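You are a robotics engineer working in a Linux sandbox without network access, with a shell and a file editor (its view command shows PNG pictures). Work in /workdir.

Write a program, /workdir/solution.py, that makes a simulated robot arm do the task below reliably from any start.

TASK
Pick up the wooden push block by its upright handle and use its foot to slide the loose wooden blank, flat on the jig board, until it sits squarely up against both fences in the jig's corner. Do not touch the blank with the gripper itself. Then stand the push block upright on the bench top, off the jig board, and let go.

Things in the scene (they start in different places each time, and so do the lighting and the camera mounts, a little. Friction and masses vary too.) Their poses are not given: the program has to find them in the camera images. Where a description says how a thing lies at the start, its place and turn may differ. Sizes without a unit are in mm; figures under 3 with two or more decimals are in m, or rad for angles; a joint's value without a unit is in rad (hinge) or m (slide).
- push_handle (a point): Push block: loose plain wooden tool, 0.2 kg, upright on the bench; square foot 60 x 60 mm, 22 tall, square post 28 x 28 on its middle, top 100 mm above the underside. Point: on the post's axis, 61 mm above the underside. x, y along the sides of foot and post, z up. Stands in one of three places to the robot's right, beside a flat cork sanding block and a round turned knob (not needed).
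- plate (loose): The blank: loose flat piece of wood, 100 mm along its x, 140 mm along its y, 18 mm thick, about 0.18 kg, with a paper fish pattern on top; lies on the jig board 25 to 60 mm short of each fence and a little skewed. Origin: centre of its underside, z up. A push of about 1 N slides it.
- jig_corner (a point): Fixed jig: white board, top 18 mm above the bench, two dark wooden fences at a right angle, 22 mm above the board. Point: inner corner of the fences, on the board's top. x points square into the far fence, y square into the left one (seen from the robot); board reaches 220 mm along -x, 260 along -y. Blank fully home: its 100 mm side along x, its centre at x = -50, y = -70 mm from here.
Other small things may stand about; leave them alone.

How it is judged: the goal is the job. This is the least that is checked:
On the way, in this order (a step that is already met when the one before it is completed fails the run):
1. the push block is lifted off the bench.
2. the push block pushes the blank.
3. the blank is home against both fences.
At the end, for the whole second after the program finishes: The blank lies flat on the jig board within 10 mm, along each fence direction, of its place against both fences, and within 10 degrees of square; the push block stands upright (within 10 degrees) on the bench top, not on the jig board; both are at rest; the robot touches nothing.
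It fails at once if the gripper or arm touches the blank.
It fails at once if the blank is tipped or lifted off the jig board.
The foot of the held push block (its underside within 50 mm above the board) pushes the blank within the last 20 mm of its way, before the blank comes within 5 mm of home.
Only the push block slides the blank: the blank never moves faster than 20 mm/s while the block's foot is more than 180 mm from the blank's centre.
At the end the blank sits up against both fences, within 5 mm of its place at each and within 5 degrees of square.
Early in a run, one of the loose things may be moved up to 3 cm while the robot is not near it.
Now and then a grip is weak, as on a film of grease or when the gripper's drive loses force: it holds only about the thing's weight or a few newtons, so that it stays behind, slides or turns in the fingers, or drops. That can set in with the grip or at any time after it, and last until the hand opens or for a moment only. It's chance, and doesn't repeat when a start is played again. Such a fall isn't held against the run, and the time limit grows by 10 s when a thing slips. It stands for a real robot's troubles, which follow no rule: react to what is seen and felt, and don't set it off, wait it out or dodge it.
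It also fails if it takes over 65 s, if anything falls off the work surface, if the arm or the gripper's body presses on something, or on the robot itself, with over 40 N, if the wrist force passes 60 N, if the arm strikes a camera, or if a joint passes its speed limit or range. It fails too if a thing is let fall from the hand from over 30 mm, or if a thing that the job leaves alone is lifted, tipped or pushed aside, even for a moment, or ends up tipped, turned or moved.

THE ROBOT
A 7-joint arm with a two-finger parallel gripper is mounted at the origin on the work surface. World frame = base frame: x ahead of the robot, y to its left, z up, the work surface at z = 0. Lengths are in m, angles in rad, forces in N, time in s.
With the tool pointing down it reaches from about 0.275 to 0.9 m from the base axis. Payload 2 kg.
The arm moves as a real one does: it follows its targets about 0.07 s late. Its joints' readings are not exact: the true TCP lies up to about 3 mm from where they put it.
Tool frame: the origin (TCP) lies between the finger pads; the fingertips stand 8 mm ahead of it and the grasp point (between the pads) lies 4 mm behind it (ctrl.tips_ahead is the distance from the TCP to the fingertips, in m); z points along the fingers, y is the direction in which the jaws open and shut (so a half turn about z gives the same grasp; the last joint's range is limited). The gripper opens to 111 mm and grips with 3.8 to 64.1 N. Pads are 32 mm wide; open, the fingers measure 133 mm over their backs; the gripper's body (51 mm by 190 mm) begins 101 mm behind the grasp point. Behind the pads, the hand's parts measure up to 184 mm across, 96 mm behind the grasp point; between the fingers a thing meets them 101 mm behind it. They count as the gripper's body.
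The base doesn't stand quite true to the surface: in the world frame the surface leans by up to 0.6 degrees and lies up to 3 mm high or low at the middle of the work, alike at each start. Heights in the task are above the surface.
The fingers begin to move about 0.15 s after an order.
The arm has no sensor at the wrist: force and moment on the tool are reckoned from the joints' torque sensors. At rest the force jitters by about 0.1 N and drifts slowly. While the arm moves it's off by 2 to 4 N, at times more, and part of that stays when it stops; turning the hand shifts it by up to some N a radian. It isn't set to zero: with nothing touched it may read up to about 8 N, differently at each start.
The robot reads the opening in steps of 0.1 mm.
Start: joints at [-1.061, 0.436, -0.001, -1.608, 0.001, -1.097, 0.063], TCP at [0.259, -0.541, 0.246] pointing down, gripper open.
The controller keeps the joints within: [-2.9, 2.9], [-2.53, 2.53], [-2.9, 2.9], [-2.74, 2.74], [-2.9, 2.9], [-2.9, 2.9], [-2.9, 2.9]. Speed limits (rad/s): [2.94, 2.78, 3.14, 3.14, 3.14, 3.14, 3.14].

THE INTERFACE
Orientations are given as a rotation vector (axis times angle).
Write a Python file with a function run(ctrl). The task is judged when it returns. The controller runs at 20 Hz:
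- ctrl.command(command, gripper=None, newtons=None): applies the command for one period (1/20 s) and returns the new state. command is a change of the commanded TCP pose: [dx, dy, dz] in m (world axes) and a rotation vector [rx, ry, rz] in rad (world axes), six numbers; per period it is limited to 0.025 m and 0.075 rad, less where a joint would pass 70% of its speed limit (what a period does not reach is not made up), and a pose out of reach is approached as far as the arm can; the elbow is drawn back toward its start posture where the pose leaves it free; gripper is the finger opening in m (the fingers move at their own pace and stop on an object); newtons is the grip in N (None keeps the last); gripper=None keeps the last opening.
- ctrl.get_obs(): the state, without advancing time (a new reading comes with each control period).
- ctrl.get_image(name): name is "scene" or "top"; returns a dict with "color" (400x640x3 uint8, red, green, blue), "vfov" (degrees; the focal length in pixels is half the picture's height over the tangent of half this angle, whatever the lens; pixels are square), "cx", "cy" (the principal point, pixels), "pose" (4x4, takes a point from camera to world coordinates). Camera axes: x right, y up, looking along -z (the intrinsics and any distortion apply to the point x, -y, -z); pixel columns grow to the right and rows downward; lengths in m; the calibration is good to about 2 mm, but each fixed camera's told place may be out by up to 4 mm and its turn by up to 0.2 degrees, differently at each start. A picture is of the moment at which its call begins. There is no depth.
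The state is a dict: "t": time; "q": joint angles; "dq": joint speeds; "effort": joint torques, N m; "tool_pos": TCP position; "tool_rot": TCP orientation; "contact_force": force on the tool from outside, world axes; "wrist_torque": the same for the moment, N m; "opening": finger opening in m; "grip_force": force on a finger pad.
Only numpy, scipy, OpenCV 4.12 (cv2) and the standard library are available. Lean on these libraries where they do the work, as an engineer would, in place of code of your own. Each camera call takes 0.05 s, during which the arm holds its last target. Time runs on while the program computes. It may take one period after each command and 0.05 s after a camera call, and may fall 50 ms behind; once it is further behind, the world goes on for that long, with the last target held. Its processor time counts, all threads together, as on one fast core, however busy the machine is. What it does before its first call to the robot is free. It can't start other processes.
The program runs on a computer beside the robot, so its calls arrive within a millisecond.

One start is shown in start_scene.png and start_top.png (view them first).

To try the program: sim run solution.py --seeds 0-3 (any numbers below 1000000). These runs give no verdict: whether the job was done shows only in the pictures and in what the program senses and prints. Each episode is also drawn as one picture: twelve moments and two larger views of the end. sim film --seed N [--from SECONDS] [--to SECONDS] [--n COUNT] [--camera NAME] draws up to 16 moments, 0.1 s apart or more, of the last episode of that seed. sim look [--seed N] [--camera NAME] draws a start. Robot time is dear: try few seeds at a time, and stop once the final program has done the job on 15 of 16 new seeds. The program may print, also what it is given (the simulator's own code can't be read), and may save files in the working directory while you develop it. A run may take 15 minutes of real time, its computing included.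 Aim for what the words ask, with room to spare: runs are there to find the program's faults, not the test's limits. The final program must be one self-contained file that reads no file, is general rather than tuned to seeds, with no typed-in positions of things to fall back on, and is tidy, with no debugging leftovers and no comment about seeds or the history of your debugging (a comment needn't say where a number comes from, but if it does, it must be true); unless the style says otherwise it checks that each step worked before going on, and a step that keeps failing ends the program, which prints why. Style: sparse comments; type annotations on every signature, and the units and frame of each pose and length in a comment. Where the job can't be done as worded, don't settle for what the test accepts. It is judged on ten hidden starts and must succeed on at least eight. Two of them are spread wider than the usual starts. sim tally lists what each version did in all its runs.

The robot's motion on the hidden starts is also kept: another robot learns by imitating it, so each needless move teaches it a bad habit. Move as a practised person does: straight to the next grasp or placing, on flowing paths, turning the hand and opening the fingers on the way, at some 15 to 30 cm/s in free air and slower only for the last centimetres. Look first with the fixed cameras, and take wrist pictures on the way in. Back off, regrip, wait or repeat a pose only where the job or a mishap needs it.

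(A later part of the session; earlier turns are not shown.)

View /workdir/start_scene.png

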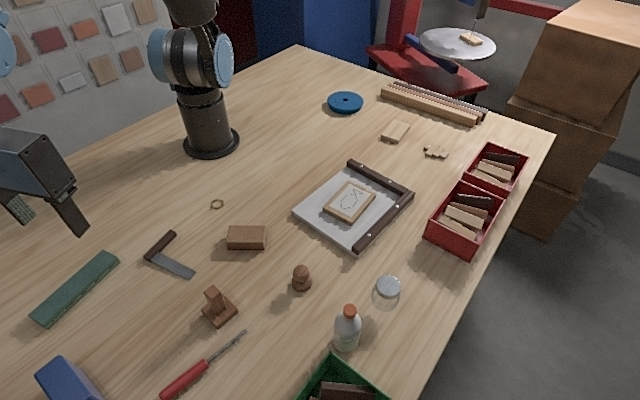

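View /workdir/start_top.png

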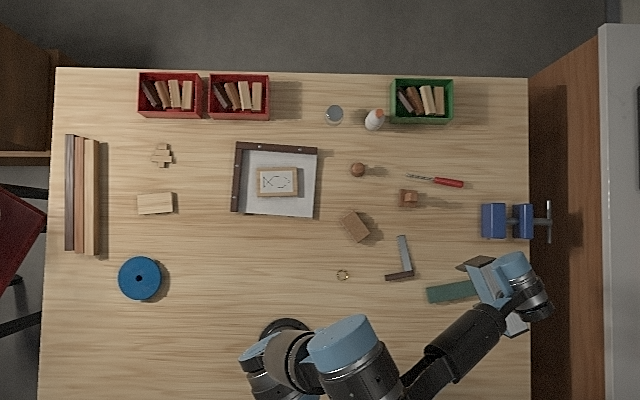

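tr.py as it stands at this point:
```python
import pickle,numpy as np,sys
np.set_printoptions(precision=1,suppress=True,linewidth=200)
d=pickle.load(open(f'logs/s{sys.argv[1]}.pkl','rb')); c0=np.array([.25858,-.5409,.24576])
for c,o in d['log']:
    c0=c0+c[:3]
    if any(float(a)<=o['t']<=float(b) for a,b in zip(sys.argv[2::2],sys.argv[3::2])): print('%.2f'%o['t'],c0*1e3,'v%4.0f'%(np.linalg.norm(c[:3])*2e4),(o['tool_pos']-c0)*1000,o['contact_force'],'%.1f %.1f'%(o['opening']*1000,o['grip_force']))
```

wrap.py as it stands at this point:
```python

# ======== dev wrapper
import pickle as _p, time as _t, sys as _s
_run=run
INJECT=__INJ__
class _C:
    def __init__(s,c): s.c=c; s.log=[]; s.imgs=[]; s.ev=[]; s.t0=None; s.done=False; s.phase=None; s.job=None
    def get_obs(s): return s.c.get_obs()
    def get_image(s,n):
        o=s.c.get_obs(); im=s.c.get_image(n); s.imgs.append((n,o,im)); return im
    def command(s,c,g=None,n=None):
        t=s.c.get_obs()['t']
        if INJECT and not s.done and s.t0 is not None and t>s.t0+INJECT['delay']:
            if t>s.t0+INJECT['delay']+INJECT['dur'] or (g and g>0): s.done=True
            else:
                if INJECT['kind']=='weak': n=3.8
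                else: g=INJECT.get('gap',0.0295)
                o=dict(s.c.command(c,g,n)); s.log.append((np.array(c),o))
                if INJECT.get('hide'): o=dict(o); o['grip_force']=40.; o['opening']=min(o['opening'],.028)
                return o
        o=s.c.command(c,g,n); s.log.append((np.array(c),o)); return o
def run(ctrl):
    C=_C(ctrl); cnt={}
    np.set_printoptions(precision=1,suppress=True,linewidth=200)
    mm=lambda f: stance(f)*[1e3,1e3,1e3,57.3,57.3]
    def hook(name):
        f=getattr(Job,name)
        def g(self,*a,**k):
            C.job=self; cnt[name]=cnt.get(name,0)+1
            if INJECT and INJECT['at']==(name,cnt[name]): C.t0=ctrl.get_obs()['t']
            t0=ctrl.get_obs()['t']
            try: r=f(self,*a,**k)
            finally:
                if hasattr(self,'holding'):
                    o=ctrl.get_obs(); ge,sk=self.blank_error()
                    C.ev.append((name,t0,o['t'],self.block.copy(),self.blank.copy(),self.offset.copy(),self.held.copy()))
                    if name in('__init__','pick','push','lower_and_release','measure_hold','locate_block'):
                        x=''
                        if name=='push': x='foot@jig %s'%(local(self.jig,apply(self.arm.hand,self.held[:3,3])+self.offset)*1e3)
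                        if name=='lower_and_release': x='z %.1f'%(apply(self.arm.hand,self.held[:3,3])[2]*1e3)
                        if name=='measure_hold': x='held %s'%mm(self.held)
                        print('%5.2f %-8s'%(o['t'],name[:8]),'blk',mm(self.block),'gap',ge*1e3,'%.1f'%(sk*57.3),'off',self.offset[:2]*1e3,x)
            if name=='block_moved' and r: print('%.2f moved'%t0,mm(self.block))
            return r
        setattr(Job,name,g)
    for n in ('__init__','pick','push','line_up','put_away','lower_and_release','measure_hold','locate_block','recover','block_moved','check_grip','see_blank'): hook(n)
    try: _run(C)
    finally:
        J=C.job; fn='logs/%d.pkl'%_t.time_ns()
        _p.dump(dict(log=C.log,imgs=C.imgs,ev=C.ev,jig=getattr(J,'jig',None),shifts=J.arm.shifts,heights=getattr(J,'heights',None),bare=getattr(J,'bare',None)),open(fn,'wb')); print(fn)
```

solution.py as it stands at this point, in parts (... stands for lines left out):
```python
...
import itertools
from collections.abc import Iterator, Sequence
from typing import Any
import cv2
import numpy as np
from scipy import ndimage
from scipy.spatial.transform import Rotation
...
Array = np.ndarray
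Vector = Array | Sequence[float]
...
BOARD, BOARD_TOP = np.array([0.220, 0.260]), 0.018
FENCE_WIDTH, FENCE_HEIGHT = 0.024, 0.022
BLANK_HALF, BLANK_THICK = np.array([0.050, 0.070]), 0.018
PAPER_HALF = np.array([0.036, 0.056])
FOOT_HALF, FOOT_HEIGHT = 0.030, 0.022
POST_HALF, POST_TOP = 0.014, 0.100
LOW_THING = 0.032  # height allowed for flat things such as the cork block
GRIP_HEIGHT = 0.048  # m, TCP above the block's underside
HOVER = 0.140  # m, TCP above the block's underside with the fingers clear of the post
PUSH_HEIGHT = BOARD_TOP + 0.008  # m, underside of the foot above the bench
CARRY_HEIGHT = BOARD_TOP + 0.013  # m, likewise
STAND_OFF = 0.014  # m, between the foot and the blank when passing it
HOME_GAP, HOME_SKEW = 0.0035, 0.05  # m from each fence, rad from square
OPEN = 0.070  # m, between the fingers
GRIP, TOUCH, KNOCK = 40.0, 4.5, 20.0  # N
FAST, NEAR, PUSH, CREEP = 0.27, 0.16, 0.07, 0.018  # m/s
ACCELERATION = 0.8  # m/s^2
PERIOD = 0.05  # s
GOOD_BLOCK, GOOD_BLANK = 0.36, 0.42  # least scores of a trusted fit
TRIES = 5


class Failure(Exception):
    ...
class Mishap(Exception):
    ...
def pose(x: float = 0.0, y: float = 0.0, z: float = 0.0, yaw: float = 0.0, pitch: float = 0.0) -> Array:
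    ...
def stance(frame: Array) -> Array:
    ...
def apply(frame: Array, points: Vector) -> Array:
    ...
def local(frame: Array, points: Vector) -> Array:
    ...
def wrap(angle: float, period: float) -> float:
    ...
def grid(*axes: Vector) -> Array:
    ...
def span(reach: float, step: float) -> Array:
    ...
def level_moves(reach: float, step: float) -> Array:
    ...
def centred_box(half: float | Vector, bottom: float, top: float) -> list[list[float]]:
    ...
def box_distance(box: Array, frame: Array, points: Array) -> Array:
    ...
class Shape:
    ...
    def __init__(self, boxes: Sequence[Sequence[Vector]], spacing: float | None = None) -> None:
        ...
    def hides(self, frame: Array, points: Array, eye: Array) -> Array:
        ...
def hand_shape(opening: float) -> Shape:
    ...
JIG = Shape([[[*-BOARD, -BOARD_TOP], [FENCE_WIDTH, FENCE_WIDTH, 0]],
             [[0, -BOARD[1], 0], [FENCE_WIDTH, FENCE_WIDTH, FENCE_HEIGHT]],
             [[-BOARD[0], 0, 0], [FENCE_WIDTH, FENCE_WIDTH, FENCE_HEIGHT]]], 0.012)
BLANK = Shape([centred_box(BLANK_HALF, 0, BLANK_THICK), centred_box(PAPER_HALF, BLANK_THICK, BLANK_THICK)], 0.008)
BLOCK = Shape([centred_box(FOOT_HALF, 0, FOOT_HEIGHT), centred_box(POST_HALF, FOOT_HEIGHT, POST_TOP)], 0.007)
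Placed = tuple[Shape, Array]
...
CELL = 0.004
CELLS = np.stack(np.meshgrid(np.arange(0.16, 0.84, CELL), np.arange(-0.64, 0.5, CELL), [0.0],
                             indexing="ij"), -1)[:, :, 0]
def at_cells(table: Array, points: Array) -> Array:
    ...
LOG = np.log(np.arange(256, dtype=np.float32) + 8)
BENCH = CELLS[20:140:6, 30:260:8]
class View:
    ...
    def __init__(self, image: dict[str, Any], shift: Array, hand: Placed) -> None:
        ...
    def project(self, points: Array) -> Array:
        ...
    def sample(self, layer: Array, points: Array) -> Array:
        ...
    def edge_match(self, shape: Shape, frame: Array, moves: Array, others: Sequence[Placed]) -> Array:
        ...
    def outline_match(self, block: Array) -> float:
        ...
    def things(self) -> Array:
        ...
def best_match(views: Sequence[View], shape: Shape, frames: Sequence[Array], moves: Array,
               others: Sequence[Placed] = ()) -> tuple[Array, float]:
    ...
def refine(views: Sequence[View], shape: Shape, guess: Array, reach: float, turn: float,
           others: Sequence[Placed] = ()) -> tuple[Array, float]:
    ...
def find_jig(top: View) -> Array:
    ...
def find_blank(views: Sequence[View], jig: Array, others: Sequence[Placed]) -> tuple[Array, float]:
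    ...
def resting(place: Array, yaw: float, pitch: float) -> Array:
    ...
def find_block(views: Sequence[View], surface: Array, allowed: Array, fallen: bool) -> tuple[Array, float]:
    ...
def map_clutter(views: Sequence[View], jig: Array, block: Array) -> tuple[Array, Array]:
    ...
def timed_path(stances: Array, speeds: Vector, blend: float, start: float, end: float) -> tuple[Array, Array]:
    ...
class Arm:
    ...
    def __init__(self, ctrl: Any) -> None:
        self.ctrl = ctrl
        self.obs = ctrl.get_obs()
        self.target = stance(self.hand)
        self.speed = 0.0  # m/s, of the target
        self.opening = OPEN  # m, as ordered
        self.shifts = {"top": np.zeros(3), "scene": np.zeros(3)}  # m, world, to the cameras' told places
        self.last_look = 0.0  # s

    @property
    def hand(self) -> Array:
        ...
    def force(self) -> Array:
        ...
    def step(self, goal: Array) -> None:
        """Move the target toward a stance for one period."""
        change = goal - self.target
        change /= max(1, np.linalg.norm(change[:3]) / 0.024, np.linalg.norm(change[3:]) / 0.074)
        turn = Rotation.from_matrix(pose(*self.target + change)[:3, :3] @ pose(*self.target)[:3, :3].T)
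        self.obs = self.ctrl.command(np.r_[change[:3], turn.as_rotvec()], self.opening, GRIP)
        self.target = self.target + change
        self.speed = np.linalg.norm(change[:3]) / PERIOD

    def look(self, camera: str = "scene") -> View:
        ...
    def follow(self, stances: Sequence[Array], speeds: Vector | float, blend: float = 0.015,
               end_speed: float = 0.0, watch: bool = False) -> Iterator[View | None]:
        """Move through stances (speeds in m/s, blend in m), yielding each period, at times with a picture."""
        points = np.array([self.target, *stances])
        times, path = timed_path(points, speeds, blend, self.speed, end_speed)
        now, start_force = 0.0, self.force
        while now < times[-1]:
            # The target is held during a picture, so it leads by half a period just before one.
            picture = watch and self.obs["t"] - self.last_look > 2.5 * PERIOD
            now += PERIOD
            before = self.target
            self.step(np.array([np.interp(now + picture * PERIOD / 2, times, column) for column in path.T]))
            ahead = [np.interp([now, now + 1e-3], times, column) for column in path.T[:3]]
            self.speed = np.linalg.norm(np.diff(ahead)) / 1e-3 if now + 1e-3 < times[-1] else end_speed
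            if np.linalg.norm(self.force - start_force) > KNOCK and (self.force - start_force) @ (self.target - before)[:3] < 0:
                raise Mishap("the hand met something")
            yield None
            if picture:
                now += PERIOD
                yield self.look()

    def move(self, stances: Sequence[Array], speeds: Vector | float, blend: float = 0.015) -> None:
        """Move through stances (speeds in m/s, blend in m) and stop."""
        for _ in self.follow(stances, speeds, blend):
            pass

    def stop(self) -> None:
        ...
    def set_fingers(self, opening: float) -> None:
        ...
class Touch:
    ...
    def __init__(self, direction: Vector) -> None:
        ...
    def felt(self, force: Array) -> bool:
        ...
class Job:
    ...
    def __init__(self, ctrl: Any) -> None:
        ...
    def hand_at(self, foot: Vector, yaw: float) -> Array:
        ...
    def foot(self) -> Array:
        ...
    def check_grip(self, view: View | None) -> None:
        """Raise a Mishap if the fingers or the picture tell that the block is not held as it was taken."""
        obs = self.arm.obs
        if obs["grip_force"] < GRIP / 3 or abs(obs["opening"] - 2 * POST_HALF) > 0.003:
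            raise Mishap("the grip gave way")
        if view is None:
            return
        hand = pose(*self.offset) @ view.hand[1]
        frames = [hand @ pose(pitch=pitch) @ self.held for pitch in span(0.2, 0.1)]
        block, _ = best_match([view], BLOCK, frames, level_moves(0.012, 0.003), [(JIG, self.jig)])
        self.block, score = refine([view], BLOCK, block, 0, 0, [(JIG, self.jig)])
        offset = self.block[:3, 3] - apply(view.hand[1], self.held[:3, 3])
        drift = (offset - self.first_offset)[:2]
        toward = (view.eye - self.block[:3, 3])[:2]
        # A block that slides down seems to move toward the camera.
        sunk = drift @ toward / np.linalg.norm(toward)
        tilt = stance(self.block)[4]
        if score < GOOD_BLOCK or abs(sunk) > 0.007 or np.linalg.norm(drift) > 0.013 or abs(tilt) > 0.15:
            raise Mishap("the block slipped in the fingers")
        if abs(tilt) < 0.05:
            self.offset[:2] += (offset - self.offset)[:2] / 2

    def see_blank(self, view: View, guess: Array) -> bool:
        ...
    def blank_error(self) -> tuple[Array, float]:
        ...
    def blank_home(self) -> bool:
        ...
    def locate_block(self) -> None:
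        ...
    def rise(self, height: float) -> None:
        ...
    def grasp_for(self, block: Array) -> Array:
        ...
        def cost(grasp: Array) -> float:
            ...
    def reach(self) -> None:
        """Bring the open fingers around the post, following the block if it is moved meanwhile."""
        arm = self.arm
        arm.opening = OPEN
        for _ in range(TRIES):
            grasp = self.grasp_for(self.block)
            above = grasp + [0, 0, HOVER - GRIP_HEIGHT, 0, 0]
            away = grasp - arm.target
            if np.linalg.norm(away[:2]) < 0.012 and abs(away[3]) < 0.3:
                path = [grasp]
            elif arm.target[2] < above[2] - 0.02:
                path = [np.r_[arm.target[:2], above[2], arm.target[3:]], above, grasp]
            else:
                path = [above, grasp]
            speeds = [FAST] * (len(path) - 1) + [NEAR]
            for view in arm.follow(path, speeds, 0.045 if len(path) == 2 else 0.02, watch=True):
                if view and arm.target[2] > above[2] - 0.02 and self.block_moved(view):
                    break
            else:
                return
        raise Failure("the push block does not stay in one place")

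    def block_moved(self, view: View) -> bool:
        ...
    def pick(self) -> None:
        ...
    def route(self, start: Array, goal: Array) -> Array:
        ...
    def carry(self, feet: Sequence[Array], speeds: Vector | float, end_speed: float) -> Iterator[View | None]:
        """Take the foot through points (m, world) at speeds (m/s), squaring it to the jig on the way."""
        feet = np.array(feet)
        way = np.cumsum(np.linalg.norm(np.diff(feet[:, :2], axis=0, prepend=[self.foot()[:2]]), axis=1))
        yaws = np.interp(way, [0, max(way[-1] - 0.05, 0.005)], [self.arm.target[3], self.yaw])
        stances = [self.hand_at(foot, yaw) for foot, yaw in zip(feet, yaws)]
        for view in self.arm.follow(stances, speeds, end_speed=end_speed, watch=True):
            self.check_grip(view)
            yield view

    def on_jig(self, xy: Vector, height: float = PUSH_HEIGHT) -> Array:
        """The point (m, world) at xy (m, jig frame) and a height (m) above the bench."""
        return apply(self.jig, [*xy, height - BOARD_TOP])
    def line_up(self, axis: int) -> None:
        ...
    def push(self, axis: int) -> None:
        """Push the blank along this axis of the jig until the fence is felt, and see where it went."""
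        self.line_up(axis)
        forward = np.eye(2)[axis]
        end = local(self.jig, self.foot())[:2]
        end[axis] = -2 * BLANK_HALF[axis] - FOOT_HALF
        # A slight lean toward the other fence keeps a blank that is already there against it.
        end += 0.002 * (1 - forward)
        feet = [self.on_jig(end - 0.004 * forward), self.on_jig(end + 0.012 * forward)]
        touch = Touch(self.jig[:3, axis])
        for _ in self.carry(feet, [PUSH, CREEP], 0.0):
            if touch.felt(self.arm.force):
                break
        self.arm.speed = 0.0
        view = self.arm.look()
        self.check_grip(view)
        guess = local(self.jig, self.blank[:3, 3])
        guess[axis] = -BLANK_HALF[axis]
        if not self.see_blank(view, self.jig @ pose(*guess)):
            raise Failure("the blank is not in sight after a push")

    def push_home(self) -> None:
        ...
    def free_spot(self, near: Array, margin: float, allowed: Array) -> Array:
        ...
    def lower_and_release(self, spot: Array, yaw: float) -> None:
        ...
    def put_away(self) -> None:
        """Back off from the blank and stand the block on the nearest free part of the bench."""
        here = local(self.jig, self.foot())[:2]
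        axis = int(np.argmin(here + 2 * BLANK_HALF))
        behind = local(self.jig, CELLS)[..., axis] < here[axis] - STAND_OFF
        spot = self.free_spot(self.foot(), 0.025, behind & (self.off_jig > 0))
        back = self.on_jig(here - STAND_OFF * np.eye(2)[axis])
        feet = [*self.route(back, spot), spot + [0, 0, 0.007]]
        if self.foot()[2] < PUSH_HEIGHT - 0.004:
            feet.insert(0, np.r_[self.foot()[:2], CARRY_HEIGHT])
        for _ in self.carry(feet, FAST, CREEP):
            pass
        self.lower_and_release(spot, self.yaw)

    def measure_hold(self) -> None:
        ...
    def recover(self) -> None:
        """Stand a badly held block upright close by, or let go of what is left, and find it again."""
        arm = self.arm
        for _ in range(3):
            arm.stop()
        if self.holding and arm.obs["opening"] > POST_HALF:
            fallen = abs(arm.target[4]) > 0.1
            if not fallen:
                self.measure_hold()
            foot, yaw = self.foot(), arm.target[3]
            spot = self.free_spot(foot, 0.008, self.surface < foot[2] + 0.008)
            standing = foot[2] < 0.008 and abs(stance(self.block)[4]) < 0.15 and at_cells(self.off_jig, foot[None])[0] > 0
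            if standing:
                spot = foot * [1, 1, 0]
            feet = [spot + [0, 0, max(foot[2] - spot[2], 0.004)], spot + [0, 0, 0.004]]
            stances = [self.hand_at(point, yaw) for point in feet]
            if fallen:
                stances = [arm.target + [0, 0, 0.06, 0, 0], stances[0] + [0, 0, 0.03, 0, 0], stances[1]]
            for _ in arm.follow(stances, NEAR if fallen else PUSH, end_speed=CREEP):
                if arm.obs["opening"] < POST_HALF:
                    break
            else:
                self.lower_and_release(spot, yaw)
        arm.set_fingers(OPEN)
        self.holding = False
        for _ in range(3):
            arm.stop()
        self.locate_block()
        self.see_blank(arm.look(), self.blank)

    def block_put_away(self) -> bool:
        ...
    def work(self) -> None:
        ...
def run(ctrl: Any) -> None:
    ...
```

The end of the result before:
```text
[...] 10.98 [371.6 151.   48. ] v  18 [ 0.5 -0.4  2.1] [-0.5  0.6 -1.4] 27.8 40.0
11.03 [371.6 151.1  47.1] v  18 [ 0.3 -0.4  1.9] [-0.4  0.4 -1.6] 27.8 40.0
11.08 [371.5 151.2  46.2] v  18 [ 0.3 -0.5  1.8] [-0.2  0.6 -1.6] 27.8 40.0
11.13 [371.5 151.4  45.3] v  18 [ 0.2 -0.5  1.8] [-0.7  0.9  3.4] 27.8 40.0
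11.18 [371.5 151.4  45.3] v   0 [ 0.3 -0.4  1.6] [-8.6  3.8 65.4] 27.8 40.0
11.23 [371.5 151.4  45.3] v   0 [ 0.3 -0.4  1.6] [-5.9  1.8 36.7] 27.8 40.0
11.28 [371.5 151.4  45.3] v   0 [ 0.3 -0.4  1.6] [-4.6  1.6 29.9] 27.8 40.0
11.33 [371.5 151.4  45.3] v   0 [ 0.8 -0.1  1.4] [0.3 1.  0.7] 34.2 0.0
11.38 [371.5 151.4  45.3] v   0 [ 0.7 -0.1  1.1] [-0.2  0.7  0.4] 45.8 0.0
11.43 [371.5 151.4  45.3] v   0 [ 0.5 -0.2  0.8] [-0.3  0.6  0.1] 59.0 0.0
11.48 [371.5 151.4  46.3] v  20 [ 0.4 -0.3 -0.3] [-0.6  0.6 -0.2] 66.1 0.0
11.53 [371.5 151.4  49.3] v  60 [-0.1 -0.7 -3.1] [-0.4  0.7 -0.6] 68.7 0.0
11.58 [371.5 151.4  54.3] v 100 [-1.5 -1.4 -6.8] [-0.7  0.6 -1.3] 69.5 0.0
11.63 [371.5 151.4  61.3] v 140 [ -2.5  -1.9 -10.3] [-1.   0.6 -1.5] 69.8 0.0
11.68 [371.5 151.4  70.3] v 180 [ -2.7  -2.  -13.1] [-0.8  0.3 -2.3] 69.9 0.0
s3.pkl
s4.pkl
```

```bash
cd /workdir; python3 - <<'E'
s=open('solution.py').read()
def rep(a,b):
    global s
    assert s.count(a)==1,(s.count(a),a); s=s.replace(a,b)
rep("GRIP, TOUCH, KNOCK = 40.0, 4.5, 20.0  # N","""GRIP = 30.0  # N
LIGHT_GRIP = 7.0  # N, lets the post give in the pads when the foot meets the stiff bench
TOUCH, KNOCK = 4.5, 15.0  # N, rises in force that tell of a meant and of an unmeant contact""")
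rep("FAST, NEAR, PUSH, CREEP = 0.27, 0.16, 0.07, 0.018","FAST, NEAR, PUSH, CREEP = 0.27, 0.18, 0.08, 0.022")
rep("""        self.opening = OPEN  # m, as ordered
""","""        self.opening, self.grip = OPEN, GRIP  # m and N, as ordered
""")
rep("self.opening, GRIP)","self.opening, self.grip)")
rep("now, start_force = 0.0, self.force","now = 0.0")
rep("            before = self.target\n","")
rep("""            if np.linalg.norm(self.force - start_force) > KNOCK and (self.force - start_force) @ (self.target - before)[:3] < 0:
                raise Mishap("the hand met something")
""","")
rep("""    def move(self, stances""","""    def check_force(self) -> None:
        if np.linalg.norm(self.force - self.free_force) > KNOCK:
            raise Mishap("the hand met something")

    def move(self, stances""")
rep("""        self.last_look = 0.0  # s
""","""        self.last_look = 0.0  # s
        self.free_force = self.force  # N, world, as read with nothing touched
""")
rep("""        if np.linalg.norm(self.force - self.free_force) > KNOCK:
            raise Mishap("the hand met something")
""",'''        """Raise a Mishap at a knock; otherwise follow the reading's drift."""
        change = self.force - self.free_force
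        if np.linalg.norm(change) > KNOCK:
            raise Mishap("the hand met something")
        self.free_force = self.free_force + 0.05 * change
''')
rep("obs[\"grip_force\"] < GRIP / 3","obs[\"grip_force\"] < self.arm.grip / 2")
rep("""        arm.opening = OPEN
        for _ in range(TRIES):""","""        arm.opening, arm.grip = OPEN, GRIP
        for _ in range(TRIES):""")
rep("""                if view and arm.target[2] > above[2] - 0.02 and self.block_moved(view):
                    break
""","""                arm.check_force()
                if view and arm.target[2] > above[2] - 0.02 and self.block_moved(view):
                    break
                if len(path) > 1 and np.linalg.norm((grasp - arm.target)[:3]) < 0.008:
                    arm.opening = 0.0
""")
rep('''"""Bring the open fingers around the post, following the block if it is moved meanwhile."""''','''"""Bring the fingers around the post and start to shut them; follow the block if it is moved."""''')
rep("""            self.check_grip(view)
            yield view
""","""            self.check_grip(view)
            yield view
            # The grip's own preload against the bench is gone once the foot is up.
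            if self.foot()[2] > PUSH_HEIGHT - 0.004:
                self.arm.check_force()
""")
rep("""        for _ in self.carry(feet, FAST, CREEP):
            pass
""","""        for _ in self.carry(feet, FAST, CREEP):
            if np.linalg.norm(self.foot() - spot) < CARRY_HEIGHT:
                self.arm.grip = LIGHT_GRIP
""")
rep("""            for _ in arm.follow(stances, NEAR if fallen else PUSH, end_speed=CREEP):
""","""            for _ in arm.follow(stances, NEAR if fallen else PUSH, end_speed=CREEP):
                if np.linalg.norm((arm.target - stances[-1])[:3]) < 0.03:
                    arm.grip = LIGHT_GRIP
""")
rep("""        if self.holding and arm.obs""","""        if not self.holding:
            arm.set_fingers(OPEN)
            self.rise(self.block[2, 3] + HOVER)
        elif arm.obs""")
open('solution.py','w').write(s)
E
cat > go.sh <<'E'
#!/bin/bash
# usage: go.sh seeds [inject]
mkdir -p logs; { sed 's/^        if score < GOOD_BLOCK or abs(sunk)/        STAT.append((obs["t"],score,sunk*1e3,np.linalg.norm(drift)*1e3,tilt*57.3))\n&/' solution.py; sed "s/__INJ__/${2:-None}/" wrap.py; } > dev.py
sim run dev.py --seeds $1 > last.txt; awk '/^seed.*: /{if($2~/:/){s=$2; sub(":","",s)}} /^ *logs\//{system("mv "$1" logs/s"s".pkl"); next} /drawn/{next} {print}' last.txt
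E
sed -i 's/^_run=run/_run=run; STAT=[]/; s/^        J=C.job; fn/        S=np.array(STAT).reshape(-1,5)\n        if len(S): print("grip checks: min score %.2f, sunk %.1f..%.1f, drift %.1f, tilt %.1f; last"%(S[:,1].min(),S[:,2].min(),S[:,2].max(),S[:,3].max(),abs(S[:,4]).max()),S[-1])\n&/; s/dict(log=C.log,/dict(stat=STAT,log=C.log,/' wrap.py
./go.sh 4-7
```

```text
seed 4: ran (12.26 s, 0.16 s of it while the program computed)
  peaks (forces smoothed over 0.04 s; joint_speed as a share of its limit): {'wrist_N': 12.77, 'joint_speed': 0.23}
  printed:
     0.26 __init__ blk [ 509.7 -435.7    0.    -4.2   -0. ] gap [39.8 46.4] -9.5 off [0. 0.] 
     2.51 pick     blk [ 509.9 -438.     0.    -4.2   -0. ] gap [38.  46.7] -8.8 off [ 0.3 -1.6] 
     5.96 push     blk [548.8 -18.4  27.1 -12.2   5.7] gap [38.7  1.4] 0.4 off [-0.4 -1.1] foot@jig [ -86.2 -168.8    8.9]
     8.26 push     blk [527.7  86.7  26.3 -12.2   0. ] gap [-0.4  0.3] -0.4 off [-0.1 -0.5] foot@jig [-132.7  -70.2    7.8]
    10.21 lower_an blk [388.  120.    0.  -12.2   0. ] gap [-0.4  0.3] -0.4 off [-0.6 -1. ] z -5.6
    10.96 locate_b blk [392.3 115.7   0.  -14.7  -0. ] gap [-0.4  0.3] -0.4 off [-0.6 -1. ] 
    Done: the blank is home and the push block stands on the bench.
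    grip checks: min score 0.41, sunk -3.7..1.6, drift 3.9, tilt 5.7; last [ 9.3  0.5 -3.7  3.9  5.2]
seed 5: ran (13.01 s, 0.16 s of it while the program computed)
  peaks (forces smoothed over 0.04 s; joint_speed as a share of its limit): {'wrist_N': 12.42, 'joint_speed': 0.23}
  printed:
     0.26 __init__ blk [ 457.7 -302.3    0.    68.4   -0. ] gap [56.1 46.9] -12.7 off [0. 0.] 
     2.66 pick     blk [ 455.9 -306.     0.   -21.7   -0. ] gap [57.1 47.7] -13.0 off [-2.1 -2.9] 
     6.16 push     blk [493.6 121.9  27.1  -6.2   5.7] gap [58.9  1.2] -0.7 off [-0.9 -1.1] foot@jig [-103.9 -168.     8.9]
     8.81 push     blk [476.5 218.8  25.6  -6.2   0.2] gap [-1.6  0.7] -0.0 off [ 1.6 -3.8] foot@jig [-130.6  -73.8    7.5]
    10.96 lower_an blk [308.  256.    0.   -6.2   0. ] gap [-1.6  0.7] -0.0 off [-1.4 -1.4] z -5.2
    11.71 locate_b blk [314.  250.3   0.   -7.   -0. ] gap [-1.6  0.7] -0.0 off [-1.4 -1.4] 
    Done: the blank is home and the push block stands on the bench.
    grip checks: min score 0.45, sunk -2.9..4.3, drift 7.2, tilt 5.8; last [10.1  0.5  0.7  0.8  5.6]
seed 6: ran (12.17 s, 0.22 s of it while the program computed)
  peaks (forces smoothed over 0.04 s; joint_speed as a share of its limit): {'wrist_N': 13.22, 'joint_speed': 0.23}
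  printed:
     0.26 __init__ blk [ 440.  -288.7    0.    28.7   -0. ] gap [26.7 36.2] -4.7 off [0. 0.] 
     2.66 pick     blk [ 436.5 -288.     0.   -61.3   -0. ] gap [25.6 37.1] -3.6 off [-3.7  1.1] 
     5.81 push     blk [553.9 116.2  26.9  -3.7  -0.1] gap [26.6  1.1] 0.0 off [-5.7 -3.4] foot@jig [ -74.9 -170.     8.9]
     8.11 push     blk [505.2 221.1  26.4  -3.7  -5.5] gap [0.4 0.8] 0.4 off [-6.4 -2.4] foot@jig [-132.3  -70.     8.1]
    10.06 lower_an blk [360.  224.    0.   -3.6   0. ] gap [0.4 0.8] 0.4 off [-6.2 -4.2] z -4.4
    10.81 locate_b blk [366.7 218.    0.   -7.9  -0. ] gap [0.4 0.8] 0.4 off [-6.2 -4.2] 
    Done: the blank is home and the push block stands on the bench.
    grip checks: min score 0.43, sunk -0.8..4.7, drift 6.4, tilt 5.9; last [ 9.1  0.4  3.2  6.4 -0.5]
seed 7: ran (18.72 s, 0.27 s of it while the program computed)
  peaks (forces smoothed over 0.04 s; joint_speed as a share of its limit): {'wrist_N': 13.74, 'joint_speed': 0.33}
  printed:
     0.24 __init__ blk [ 413.7 -373.7    0.    65.8   -0. ] gap [49.8 29.2] 9.5 off [0. 0.] 
     2.34 pick     blk [ 411.9 -374.6    0.   -24.2   -0. ] gap [49.5 28.9] 10.3 off [-2.1 -0.3] 
     4.09 push     blk [457.6 -98.2  42.7  -9.8  11.5] gap [49.5 28.9] 9.9 off [-3.6 -0.8] foot@jig [-102.9 -286.9   24.9]
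    4.1 s: the block slipped in the fingers
     4.35 measure_ blk [460.5 -66.8  35.9  -7.9   5.6] gap [49.5 28.9] 9.9 off [-2.1 -0.3] held [ -8.7   3.  -56.4  -0.    5.7]
     6.00 lower_an blk [460.  -40.   18.   -8.5   0. ] gap [49.5 28.9] 9.9 off [-2.1 -0.3] z 9.0
     6.25 locate_b blk [467.3 -48.7  18.   -6.8  -0. ] gap [49.5 28.9] 9.9 off [-2.1 -0.3] 
     7.15 pick     blk [465.9 -50.1  18.   -6.8  -0. ] gap [50.5 28.7] 7.7 off [-1.  -1.3] 
     8.75 push     blk [483.7  30.7  27.1  -8.2   5.7] gap [45.3  1.6] -0.7 off [ 0.3 -1.8] foot@jig [ -96.9 -169.     8.9]
    11.75 push     blk [462.1 133.5  27.6  -8.1  11.4] gap [45.3  1.6] -0.7 off [ 0.1 -2.3] foot@jig [-119.3  -70.7    8.6]
    11.8 s: the block slipped in the fingers
    12.02 measure_ blk [461.4 134.   26.1  -8.1  11.5] gap [45.3  1.6] -0.7 off [-1.  -1.3] held [-16.    0.  -48.8   0.   11.5]
    13.57 lower_an blk [416.  148.   18.   -8.1   0. ] gap [45.3  1.6] -0.7 off [-1.  -1.3] z 14.0
    13.82 locate_b blk [420.  144.   18.   -9.8  -0. ] gap [45.3  1.6] -0.7 off [-1.  -1.3] 
    14.87 pick     blk [420.8 141.8  18.   -9.8  -0. ] gap [0.4 1.7] 0.4 off [ 1.6 -3.3] 
    16.67 lower_an blk [324.  152.    0.   -8.1   0. ] gap [0.4 1.7] 0.4 off [ 1.5 -4.3] z -3.3
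    17.42 locate_b blk [326.7 151.    0.   -9.   -0. ] gap [0.4 1.7] 0.4 off [ 1.5 -4.3] 
    Done: the blank is home and the push block stands on the bench.
    grip checks: min score 0.41, sunk -9.0..3.6, drift 14.8, tilt 11.5; last [15.9  0.5  1.2  1.9 -0.4]
4 run
```

```bash
cd /workdir; cat > lv.py <<'E'
import pickle,sys
from solution import *
np.set_printoptions(precision=1,suppress=True,linewidth=200)
def load(s): return pickle.load(open(f'logs/s{s}.pkl','rb'))
def H(o):
    f=pose(*o['tool_pos']); f[:3,:3]=Rotation.from_rotvec(o['tool_rot']).as_matrix()*[1,-1,-1]; return f
def view(d,k):
    n,o,im=d['imgs'][k]; return View(im,d['shifts'][n],(hand_shape(o['opening']),H(o)))
def draw(v,img,items,c,R=32,s=5):
    u=v.project(np.array(c)).round().astype(int); x0,y0=u-R
    im=cv2.resize(cv2.getRectSubPix(img[...,::-1].copy(),(2*R+1,2*R+1),tuple(map(float,u))),None,fx=s,fy=s,interpolation=cv2.INTER_CUBIC)
    for sh,f in items:
        P=apply(f,sh.points); P=P[~np.any([a.hides(b,P,v.eye) for a,b in items+[v.hand]],0)]
        if len(P)==0: continue
        for p in (v.project(P)-[x0,y0]+.5)*s-.5: cv2.circle(im,tuple(p.round().astype(int).tolist()),1,(0,255,0),-1)
    return im
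if __name__=='__main__':
    d=load(sys.argv[1]); T=[]; R=int(sys.argv[2])
    for k,(n,o,im) in enumerate(d['imgs']):
        if n=='scene' and any(float(a)<=o['t']<=float(b) for a,b in zip(sys.argv[3::2],sys.argv[4::2])):
            e=[e for e in d['ev'] if e[2]>=o['t']+.049]; e=e[0] if e else d['ev'][-1]; v=view(d,k)
            t=draw(v,im['color'],[(BLOCK,e[3]),(BLANK,e[4])],apply(H(o),[0,0,-.025]),R,round(160/R)); cv2.putText(t,'%.2f'%o['t'],(5,20),0,.6,(0,0,255),2); T.append(t)
    T+=[T[0]*0]*(-len(T)%6)
    cv2.imwrite('o1.png',np.vstack([np.hstack(T[k:k+6]) for k in range(0,len(T),6)]))
E
python3 lv.py 7 32 2.2 4.4 10.4 12.1;python3 tr.py 7 3.6 4.4 10.9 12
```

View /workdir/o1.png

```text
3.64 [ 452.  -171.    80.5] v 405 [ -3.7 -15.2   0. ] [-1.8 -2.1 -2.1] 27.9 29.9
3.69 [ 454.5 -157.8   80.5] v 269 [ -3.8 -17.3   0.1] [-1.8 -3.7 -2.1] 27.9 29.9
3.74 [ 456.7 -146.    80.6] v 240 [ -3.6 -15.8  -0.1] [-2.  -2.2 -3. ] 27.9 29.9
3.79 [ 459.5 -131.1   82.8] v 307 [ -4.3 -17.4  -2.2] [-0.9 -3.2 -3.2] 27.9 29.9
3.89 [ 462.4 -115.8   88.3] v 330 [ -2.6 -10.8  -5.5] [-0.7 -1.4 -2.8] 27.9 29.9
3.94 [ 464.3 -106.    90.6] v 204 [ -3.6 -12.4  -5.3] [-1.8 -2.9 -1.9] 27.9 29.9
3.99 [466.3 -95.1  91.4] v 224 [ -4.4 -13.9  -2.8] [-1.4 -1.8 -1.7] 27.9 29.9
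4.04 [470.  -75.6  91.5] v 396 [ -5.4 -22.8  -0.3] [-1.3 -4.1 -2. ] 27.9 29.9
4.14 [470.  -75.6  91.5] v   0 [-0.1  1.8  1. ] [-1.2  1.8 -1.6] 27.9 29.9
4.19 [470.  -75.6  91.5] v   0 [0.7 5.6 0.9] [-1.4 -0.6 -1.7] 27.9 29.9
4.24 [470.  -75.6  91.5] v   0 [0.6 4.8 0.8] [-1.9 -2.2 -1.7] 27.9 29.9
4.40 [469.8 -74.6  91.5] v  20 [-0.5 -2.8  0.4] [-1.5 -2.4 -1.9] 27.9 29.9
10.90 [457.7 136.5  74.5] v  80 [-5.4 -0.5  0.6] [-2.2 -1.4 -1.1] 27.9 30.0
10.95 [463.  135.9  74.5] v 106 [-6.1 -0.   0.7] [-2.  -1.  -1.5] 27.9 30.0
11.05 [465.  135.6  74.5] v  41 [-0.1 -0.4  0.5] [-0.3 -0.6 -1.9] 27.9 30.0
11.10 [466.1 135.5  74.5] v  22 [-0.3 -0.7  0.3] [-1.8 -0.7 -1.9] 27.9 30.0
11.15 [467.2 135.3  74.5] v  22 [-1.3 -0.9  0.2] [-2.2 -0.8 -1.5] 27.9 30.0
11.20 [468.8 135.1  74.5] v  33 [-2.5 -0.7  0.3] [-2.6 -1.  -1.6] 27.9 30.0
11.30 [470.5 134.9  74.5] v  33 [-1.7 -0.2  0.8] [-2.2 -1.2 -1.6] 27.9 30.0
11.35 [471.5 134.8  74.5] v  22 [-1.8 -0.1  0.9] [-2.1 -1.7 -1.5] 27.9 30.0
11.40 [472.6 134.6  74.5] v  22 [-1.7  0.   1. ] [-1.6 -2.  -1.8] 27.9 30.0
11.45 [474.3 134.4  74.5] v  33 [-2.   0.1  1. ] [-1.8 -2.1 -1.6] 27.9 30.0
11.55 [475.9 134.2  74.5] v  33 [-1.2 -0.1  0.7] [-1.4 -2.5 -1.7] 27.9 30.0
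11.60 [477.  134.   74.5] v  22 [-1.6 -0.2  0.7] [-1.6 -2.8 -1.5] 27.9 30.0
11.65 [478.1 133.9  74.5] v  22 [-1.5 -0.3  0.7] [-1.4 -2.4 -1.2] 27.9 30.0
11.70 [479.  133.7  74.5] v  19 [-1.2 -0.3  0.7] [-1.4 -2.5 -1.2] 27.9 30.0
11.80 [479.  133.7  74.5] v   0 [-0.6 -0.6  0.4] [-3.4 -1.8 -0.4] 27.9 30.0
11.85 [479.  133.7  74.5] v   0 [-0.6 -0.6  0.4] [-3.4 -1.8 -0.9] 27.9 30.0
11.90 [479.  133.7  74.5] v   0 [-0.6 -0.6  0.4] [-3.4 -1.6 -0.8] 27.9 30.0
```

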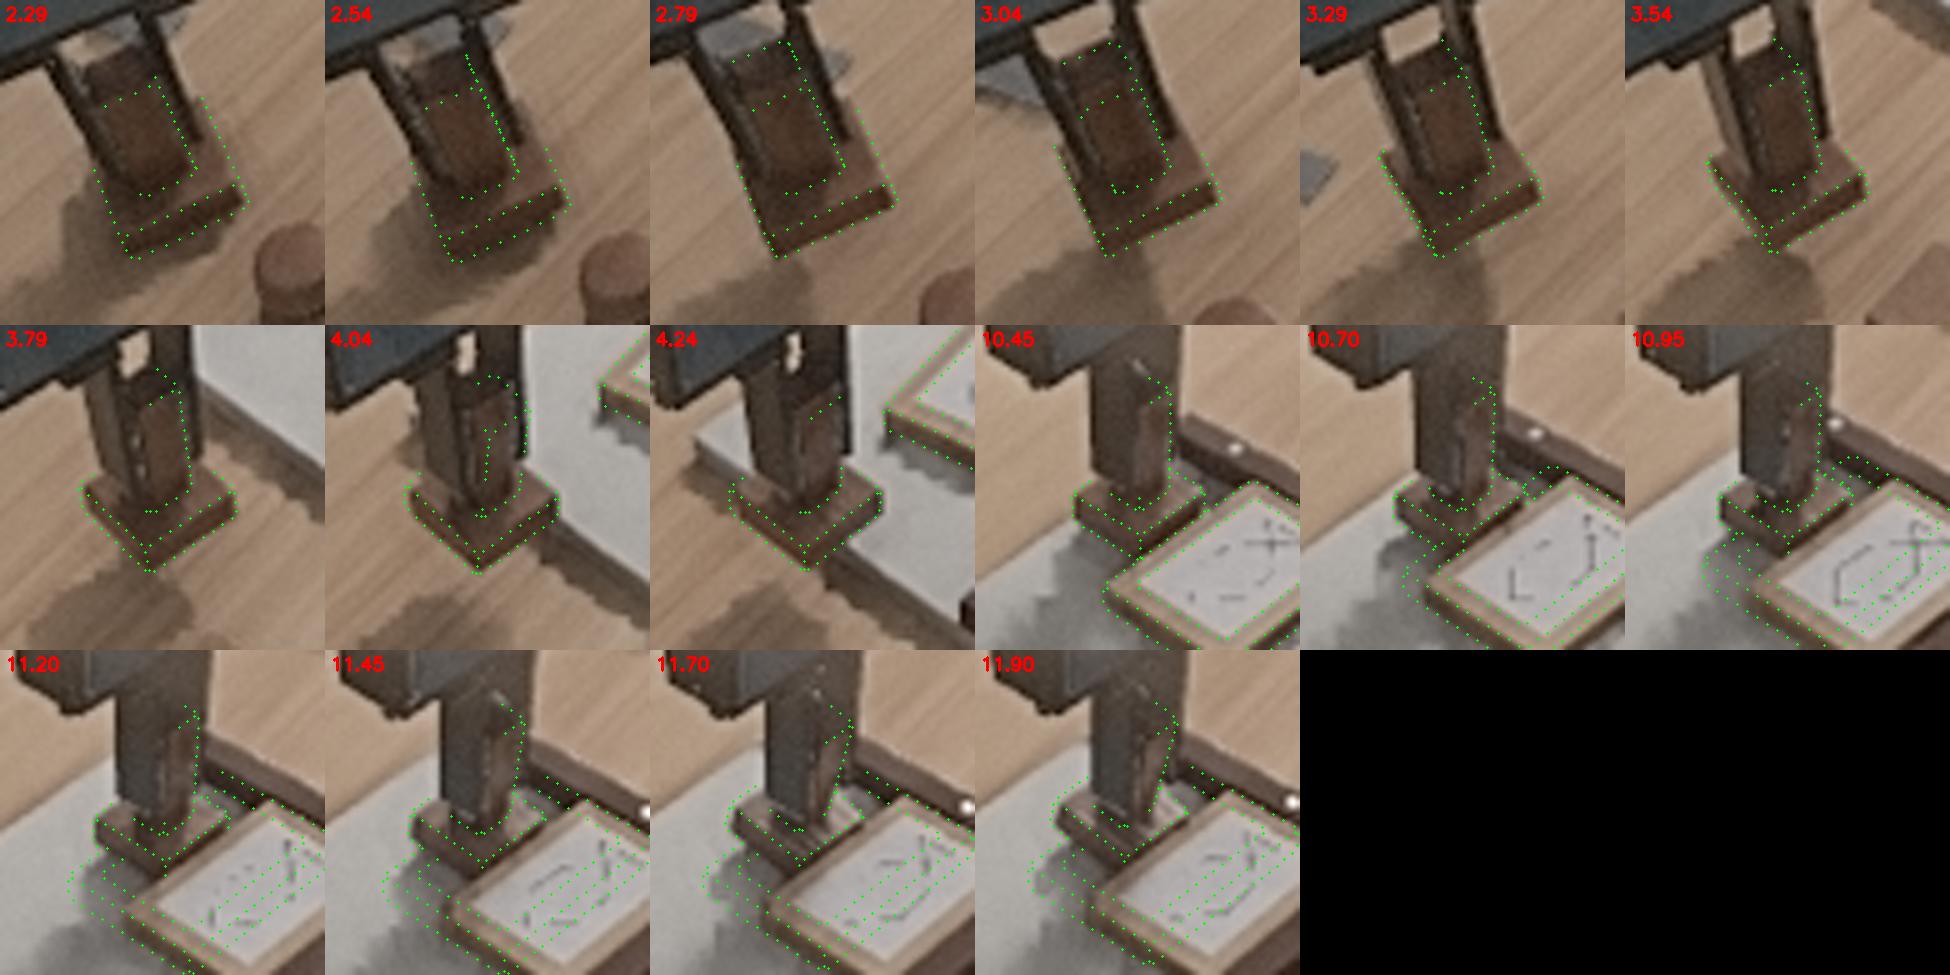

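```bash
cd /workdir; cat > tt.py <<'E'
from lv import *
FOOT=Shape(BLOCK.boxes[:1],0.005); FOOT.boxes=BLOCK.boxes
for s in sys.argv[1:]:
    d=load(s); print('seed',s)
    for k,(n,o,im) in enumerate(d['imgs']):
        e=[e for e in d['ev'] if e[2]>=o['t']+.049]
        if not e or e[0][0]!='check_grip' or o['grip_force']<1: continue
        p=[e for e in d['ev'] if e[0]=='pick' and e[2]<=o['t']+.1]
        if not p: continue
        p=p[-1]; v=view(d,k); hand=pose(*p[5])@v.hand[1]; held=p[6]; oth=[(JIG,d['jig'])]
        b,sc=refine([v],FOOT,hand@held,.015,0,oth); dr=(b[:3,3]-(hand@held)[:3,3])[:2]
        t=(v.eye-b[:3,3])[:2]; t/=np.linalg.norm(t)
        b2,sc2=best_match([v],FOOT,[hand@pose(pitch=a)@held for a in span(.45,.15)],level_moves(.012,.002),oth)
        print('%5.2f'%o['t'],'drift',dr*1e3,'sunk %4.1f'%(dr@t*1e3),'sc %.2f out %.2f'%(sc,v.outline_match(b)),'| tilt %3.0f sc %.2f'%(stance(b2)[4]*57.3,sc2), (b2[:3,3]-(hand@held)[:3,3])*1e3)
E
python3 tt.py 4 6 7
```

```text
seed 4
 2.46 drift [ 1. -1.] sunk  1.2 sc 0.62 out 0.79 | tilt   9 sc 0.61 [-1.3 -1.5  0.5]
 2.71 drift [ 1.3 -0.7] sunk  1.5 sc 0.58 out 0.80 | tilt   0 sc 0.57 [2. 0. 0.]
 2.96 drift [ 0.3 -0.3] sunk  0.4 sc 0.65 out 0.78 | tilt   8 sc 0.65 [-3.3  0.6  0.5]
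 3.21 drift [ 0.3 -0.7] sunk  0.6 sc 0.69 out 0.79 | tilt   0 sc 0.68 [0. 0. 0.]
 3.46 drift [ 0.3 -0.7] sunk  0.6 sc 0.56 out 0.62 | tilt  -0 sc 0.55 [0. 0. 0.]
 3.71 drift [ 0.3 -1. ] sunk  0.9 sc 0.48 out 0.48 | tilt   8 sc 0.47 [-3.3 -0.9  0.5]
 3.96 drift [0.3 0. ] sunk  0.2 sc 0.59 out 0.64 | tilt  -0 sc 0.58 [0. 0. 0.]
 4.21 drift [0. 0.] sunk  0.0 sc 0.58 out 0.68 | tilt  -0 sc 0.58 [0. 0. 0.]
 4.46 drift [-1.  -0.7] sunk -0.2 sc 0.52 out 0.66 | tilt  -0 sc 0.52 [ 0. -2.  0.]
 4.71 drift [0.7 1.3] sunk -0.6 sc 0.40 out 0.52 | tilt  -0 sc 0.40 [0. 2. 0.]
 4.96 drift [1. 1.] sunk -0.1 sc 0.42 out 0.62 | tilt   8 sc 0.42 [-3.2 -0.4  0.5]
 5.21 drift [0.7 0. ] sunk  0.4 sc 0.48 out 0.61 | tilt  -0 sc 0.47 [0. 0. 0.]
 5.46 drift [ 1.7 -0.7] sunk  1.5 sc 0.47 out 0.60 | tilt  -0 sc 0.46 [0. 0. 0.]
 5.71 drift [0.3 0. ] sunk  0.2 sc 0.47 out 0.59 | tilt  -0 sc 0.47 [0. 0. 0.]
 5.91 drift [ 1.3 -0.7] sunk  1.3 sc 0.48 out 0.57 | tilt  -0 sc 0.47 [2. 0. 0.]
 6.16 drift [ 0.7 -0.3] sunk  0.7 sc 0.45 out 0.63 | tilt  -0 sc 0.45 [0. 0. 0.]
 6.41 drift [-1.  0.] sunk -0.6 sc 0.47 out 0.53 | tilt   9 sc 0.47 [-5.2  1.6  0.5]
 6.66 drift [-0.3  0. ] sunk -0.2 sc 0.52 out 0.56 | tilt  -0 sc 0.52 [0. 0. 0.]
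 6.91 drift [-1.  0.] sunk -0.7 sc 0.55 out 0.56 | tilt  -0 sc 0.54 [0. 0. 0.]
 7.16 drift [-0.3 -0.3] sunk  0.1 sc 0.54 out 0.55 | tilt  -0 sc 0.54 [0. 0. 0.]
 7.41 drift [-0.3 -0.7] sunk  0.3 sc 0.51 out 0.48 | tilt  -0 sc 0.50 [0. 0. 0.]
 7.66 drift [0. 0.] sunk  0.0 sc 0.56 out 0.51 | tilt  -0 sc 0.56 [0. 0. 0.]
 7.91 drift [-0.7  0.7] sunk -0.9 sc 0.53 out 0.49 | tilt   9 sc 0.53 [-3.2  1.6  0.5]
 8.16 drift [-0.7  1. ] sunk -1.2 sc 0.53 out 0.53 | tilt  -0 sc 0.52 [0. 2. 0.]
 8.21 drift [-0.3  1.3] sunk -1.3 sc 0.55 out 0.54 | tilt   0 sc 0.55 [0. 2. 0.]
 8.46 drift [ 0.3 -0.7] sunk  0.7 sc 0.52 out 0.53 | tilt  -0 sc 0.52 [0. 0. 0.]
 8.71 drift [0.7 0.3] sunk  0.1 sc 0.47 out 0.57 | tilt  -0 sc 0.46 [0. 0. 0.]
 8.96 drift [-0.3  0.7] sunk -0.7 sc 0.57 out 0.60 | tilt  -0 sc 0.57 [0. 0. 0.]
 9.21 drift [0.7 0.7] sunk -0.1 sc 0.50 out 0.59 | tilt  -1 sc 0.49 [0. 2. 0.]
seed 6
 2.61 drift [0.3 0.3] sunk  0.1 sc 0.67 out 0.65 | tilt  -0 sc 0.67 [0. 0. 0.]
 2.86 drift [0.  0.7] sunk -0.3 sc 0.64 out 0.59 | tilt   0 sc 0.63 [0. 0. 0.]
 3.11 drift [-0.7  0.7] sunk -0.9 sc 0.67 out 0.62 | tilt  -0 sc 0.66 [0. 0. 0.]
 3.36 drift [0.7 1.3] sunk -0.2 sc 0.63 out 0.74 | tilt   9 sc 0.63 [ 5.4 -4.2  0.6]
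 3.61 drift [-1.7  0. ] sunk -1.3 sc 0.65 out 0.59 | tilt   9 sc 0.65 [-3.7  2.7  0.5]
 3.86 drift [-2.3 -4. ] sunk  1.2 sc 0.59 out 0.62 | tilt  -0 sc 0.59 [-2. -4.  0.]
 4.11 drift [-2. -4.] sunk  1.9 sc 0.58 out 0.44 | tilt  -0 sc 0.58 [-2. -4.  0.]
 4.36 drift [-2.7 -2.3] sunk  0.5 sc 0.50 out 0.32 | tilt  -0 sc 0.50 [-2. -2.  0.]
 4.61 drift [-1.3 -3.7] sunk  2.5 sc 0.50 out 0.32 | tilt  17 sc 0.51 [-2.6 -5.1  2.2]
 4.86 drift [-0.7 -5. ] sunk  4.0 sc 0.49 out 0.33 | tilt  17 sc 0.51 [-2.6 -7.   2.2]
 5.11 drift [-1.3 -3.3] sunk  2.3 sc 0.52 out 0.34 | tilt   8 sc 0.51 [-3.4 -5.5  0.5]
 5.36 drift [-1.3 -4.3] sunk  3.2 sc 0.51 out 0.33 | tilt  -0 sc 0.51 [-2. -4.  0.]
 5.61 drift [-1.  -3.7] sunk  2.8 sc 0.48 out 0.32 | tilt  -0 sc 0.49 [-2. -2.  0.]
 5.76 drift [-1.  -4.3] sunk  3.4 sc 0.48 out 0.30 | tilt  -0 sc 0.48 [-2. -4.  0.]
 6.01 drift [-2. -3.] sunk  1.7 sc 0.47 out 0.35 | tilt  17 sc 0.48 [-2.6 -9.1  2.2]
 6.26 drift [-2.3 -1.7] sunk  0.2 sc 0.51 out 0.32 | tilt  17 sc 0.53 [-4.6 -7.   2.2]
 6.51 drift [-2. -3.] sunk  1.4 sc 0.55 out 0.30 | tilt  -0 sc 0.55 [-2. -4.  0.]
 6.76 drift [-1.3 -4.3] sunk  2.9 sc 0.49 out 0.24 | tilt  -0 sc 0.49 [-2. -4.  0.]
 7.01 drift [-0.7 -4.7] sunk  3.6 sc 0.52 out 0.23 | tilt  -0 sc 0.51 [ 0. -4.  0.]
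 7.26 drift [-2. -3.] sunk  1.6 sc 0.48 out 0.30 | tilt  -0 sc 0.48 [-2. -2.  0.]
 7.51 drift [-1.  -3.7] sunk  2.7 sc 0.54 out 0.29 | tilt  -0 sc 0.53 [ 0. -4.  0.]
 7.76 drift [-1.7 -3. ] sunk  1.9 sc 0.56 out 0.27 | tilt  -0 sc 0.55 [-2. -4.  0.]
 8.01 drift [-2.7 -2.3] sunk  0.8 sc 0.52 out 0.26 | tilt  17 sc 0.51 [-4.6 -7.1  2.2]
 8.06 drift [-2.7 -2.3] sunk  0.8 sc 0.52 out 0.25 | tilt  17 sc 0.51 [-4.6 -7.   2.3]
 8.31 drift [-1.7 -3.3] sunk  2.2 sc 0.56 out 0.30 | tilt  -0 sc 0.54 [-2. -4.  0.]
 8.56 drift [-3.  -2.7] sunk  0.8 sc 0.52 out 0.32 | tilt  -0 sc 0.51 [-2. -4.  0.]
 8.81 drift [-1.  -4.7] sunk  3.3 sc 0.53 out 0.33 | tilt  -0 sc 0.53 [-2. -4.  0.]
 9.06 drift [-1.7 -4.3] sunk  2.6 sc 0.48 out 0.33 | tilt  -0 sc 0.48 [-2. -4.  0.]
seed 7
 2.29 drift [ 0.  -0.7] sunk  0.2 sc 0.56 out 0.55 | tilt   8 sc 0.57 [-4.7 -1.   0.5]
 2.54 drift [ 0.7 -1.7] sunk  1.2 sc 0.52 out 0.54 | tilt   0 sc 0.52 [ 0. -2.  0.]
 2.79 drift [-2. -1.] sunk -1.5 sc 0.62 out 0.61 | tilt   8 sc 0.63 [-4.8  1.   0.5]
 3.04 drift [-2.7 -1. ] sunk -2.0 sc 0.58 out 0.64 | tilt   8 sc 0.60 [-4.8  0.9  0.5]
 3.29 drift [-1.7 -0.7] sunk -1.1 sc 0.64 out 0.61 | tilt   0 sc 0.63 [-2.  0.  0.]
 3.54 drift [-2.3 -0.3] sunk -1.6 sc 0.61 out 0.61 | tilt   0 sc 0.61 [-2.  0.  0.]
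 3.79 drift [-1.3 -1.3] sunk -0.1 sc 0.56 out 0.56 | tilt   0 sc 0.56 [-2. -2.  0.]
 4.04 drift [-0.7 -0.7] sunk  0.0 sc 0.54 out 0.49 | tilt   9 sc 0.55 [-3.3 -0.7  0.6]
 7.10 drift [1.3 0.3] sunk  0.6 sc 0.46 out 0.25 | tilt  -0 sc 0.45 [2. 0. 0.]
 7.35 drift [1. 0.] sunk  0.6 sc 0.44 out 0.24 | tilt   0 sc 0.43 [0. 0. 0.]
 7.60 drift [ 0.  -0.3] sunk  0.3 sc 0.50 out 0.35 | tilt  -1 sc 0.49 [0. 0. 0.]
 7.85 drift [-0.3  0. ] sunk -0.2 sc 0.54 out 0.28 | tilt   0 sc 0.54 [0. 0. 0.]
 8.10 drift [ 1. -2.] sunk  2.2 sc 0.44 out 0.27 | tilt   9 sc 0.45 [-1.2 -1.   0.5]
 8.35 drift [ 2.7 -1. ] sunk  2.4 sc 0.51 out 0.22 | tilt  -0 sc 0.50 [2. 0. 0.]
 8.60 drift [ 2.3 -1. ] sunk  2.2 sc 0.52 out 0.21 | tilt  -0 sc 0.51 [2. 0. 0.]
 8.70 drift [ 2.7 -2.3] sunk  3.4 sc 0.52 out 0.19 | tilt  -0 sc 0.51 [ 2. -2.  0.]
 8.95 drift [ 2.3 -1.3] sunk  2.4 sc 0.50 out 0.23 | tilt  -0 sc 0.50 [2. 0. 0.]
 9.20 drift [ 1.  -0.7] sunk  1.1 sc 0.52 out 0.19 | tilt  -0 sc 0.51 [0. 0. 0.]
 9.45 drift [ 2. -1.] sunk  2.1 sc 0.52 out 0.24 | tilt  -0 sc 0.52 [2. 0. 0.]
 9.70 drift [ 0.3 -0.3] sunk  0.5 sc 0.54 out 0.25 | tilt  -0 sc 0.54 [0. 0. 0.]
 9.95 drift [ 0.7 -2. ] sunk  2.0 sc 0.55 out 0.25 | tilt  -0 sc 0.54 [ 2. -2.  0.]
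10.20 drift [ 2.  -3.3] sunk  3.9 sc 0.49 out 0.27 | tilt   8 sc 0.48 [ 4.8 -5.   0.5]
10.45 drift [ 2.3 -1.7] sunk  2.7 sc 0.56 out 0.28 | tilt  -0 sc 0.56 [ 2. -2.  0.]
10.70 drift [ 1.  -1.7] sunk  1.9 sc 0.53 out 0.19 | tilt  -0 sc 0.52 [ 0. -2.  0.]
10.95 drift [ 2.3 -1.3] sunk  2.4 sc 0.54 out 0.17 | tilt  -0 sc 0.54 [ 2. -2.  0.]
11.20 drift [ 1.3 -0.7] sunk  1.3 sc 0.53 out 0.18 | tilt   9 sc 0.54 [-3.2  1.   0.5]
11.45 drift [-3.   0.3] sunk -1.9 sc 0.49 out 0.13 | tilt  17 sc 0.52 [-6.2 -4.   2.1]
11.70 drift [-8.  -1.7] sunk -2.8 sc 0.49 out 0.06 | tilt  17 sc 0.55 [-8.2 -2.   2.1]
14.82 drift [ 0.7 -0.3] sunk  0.7 sc 0.54 out 0.16 | tilt  -0 sc 0.53 [0. 0. 0.]
15.07 drift [-2.  0.] sunk -1.1 sc 0.50 out 0.18 | tilt   0 sc 0.50 [-2.  0.  0.]
15.32 drift [-1.3 -0.7] sunk -0.2 sc 0.45 out 0.25 | tilt   8 sc 0.45 [-3.1 -0.9  0.5]
15.57 drift [ 0.7 -0.7] sunk  0.9 sc 0.57 out 0.36 | tilt  -0 sc 0.56 [0. 0. 0.]
15.82 drift [ 0.7 -1. ] sunk  1.2 sc 0.49 out 0.38 | tilt  -0 sc 0.48 [ 2. -2.  0.]
```

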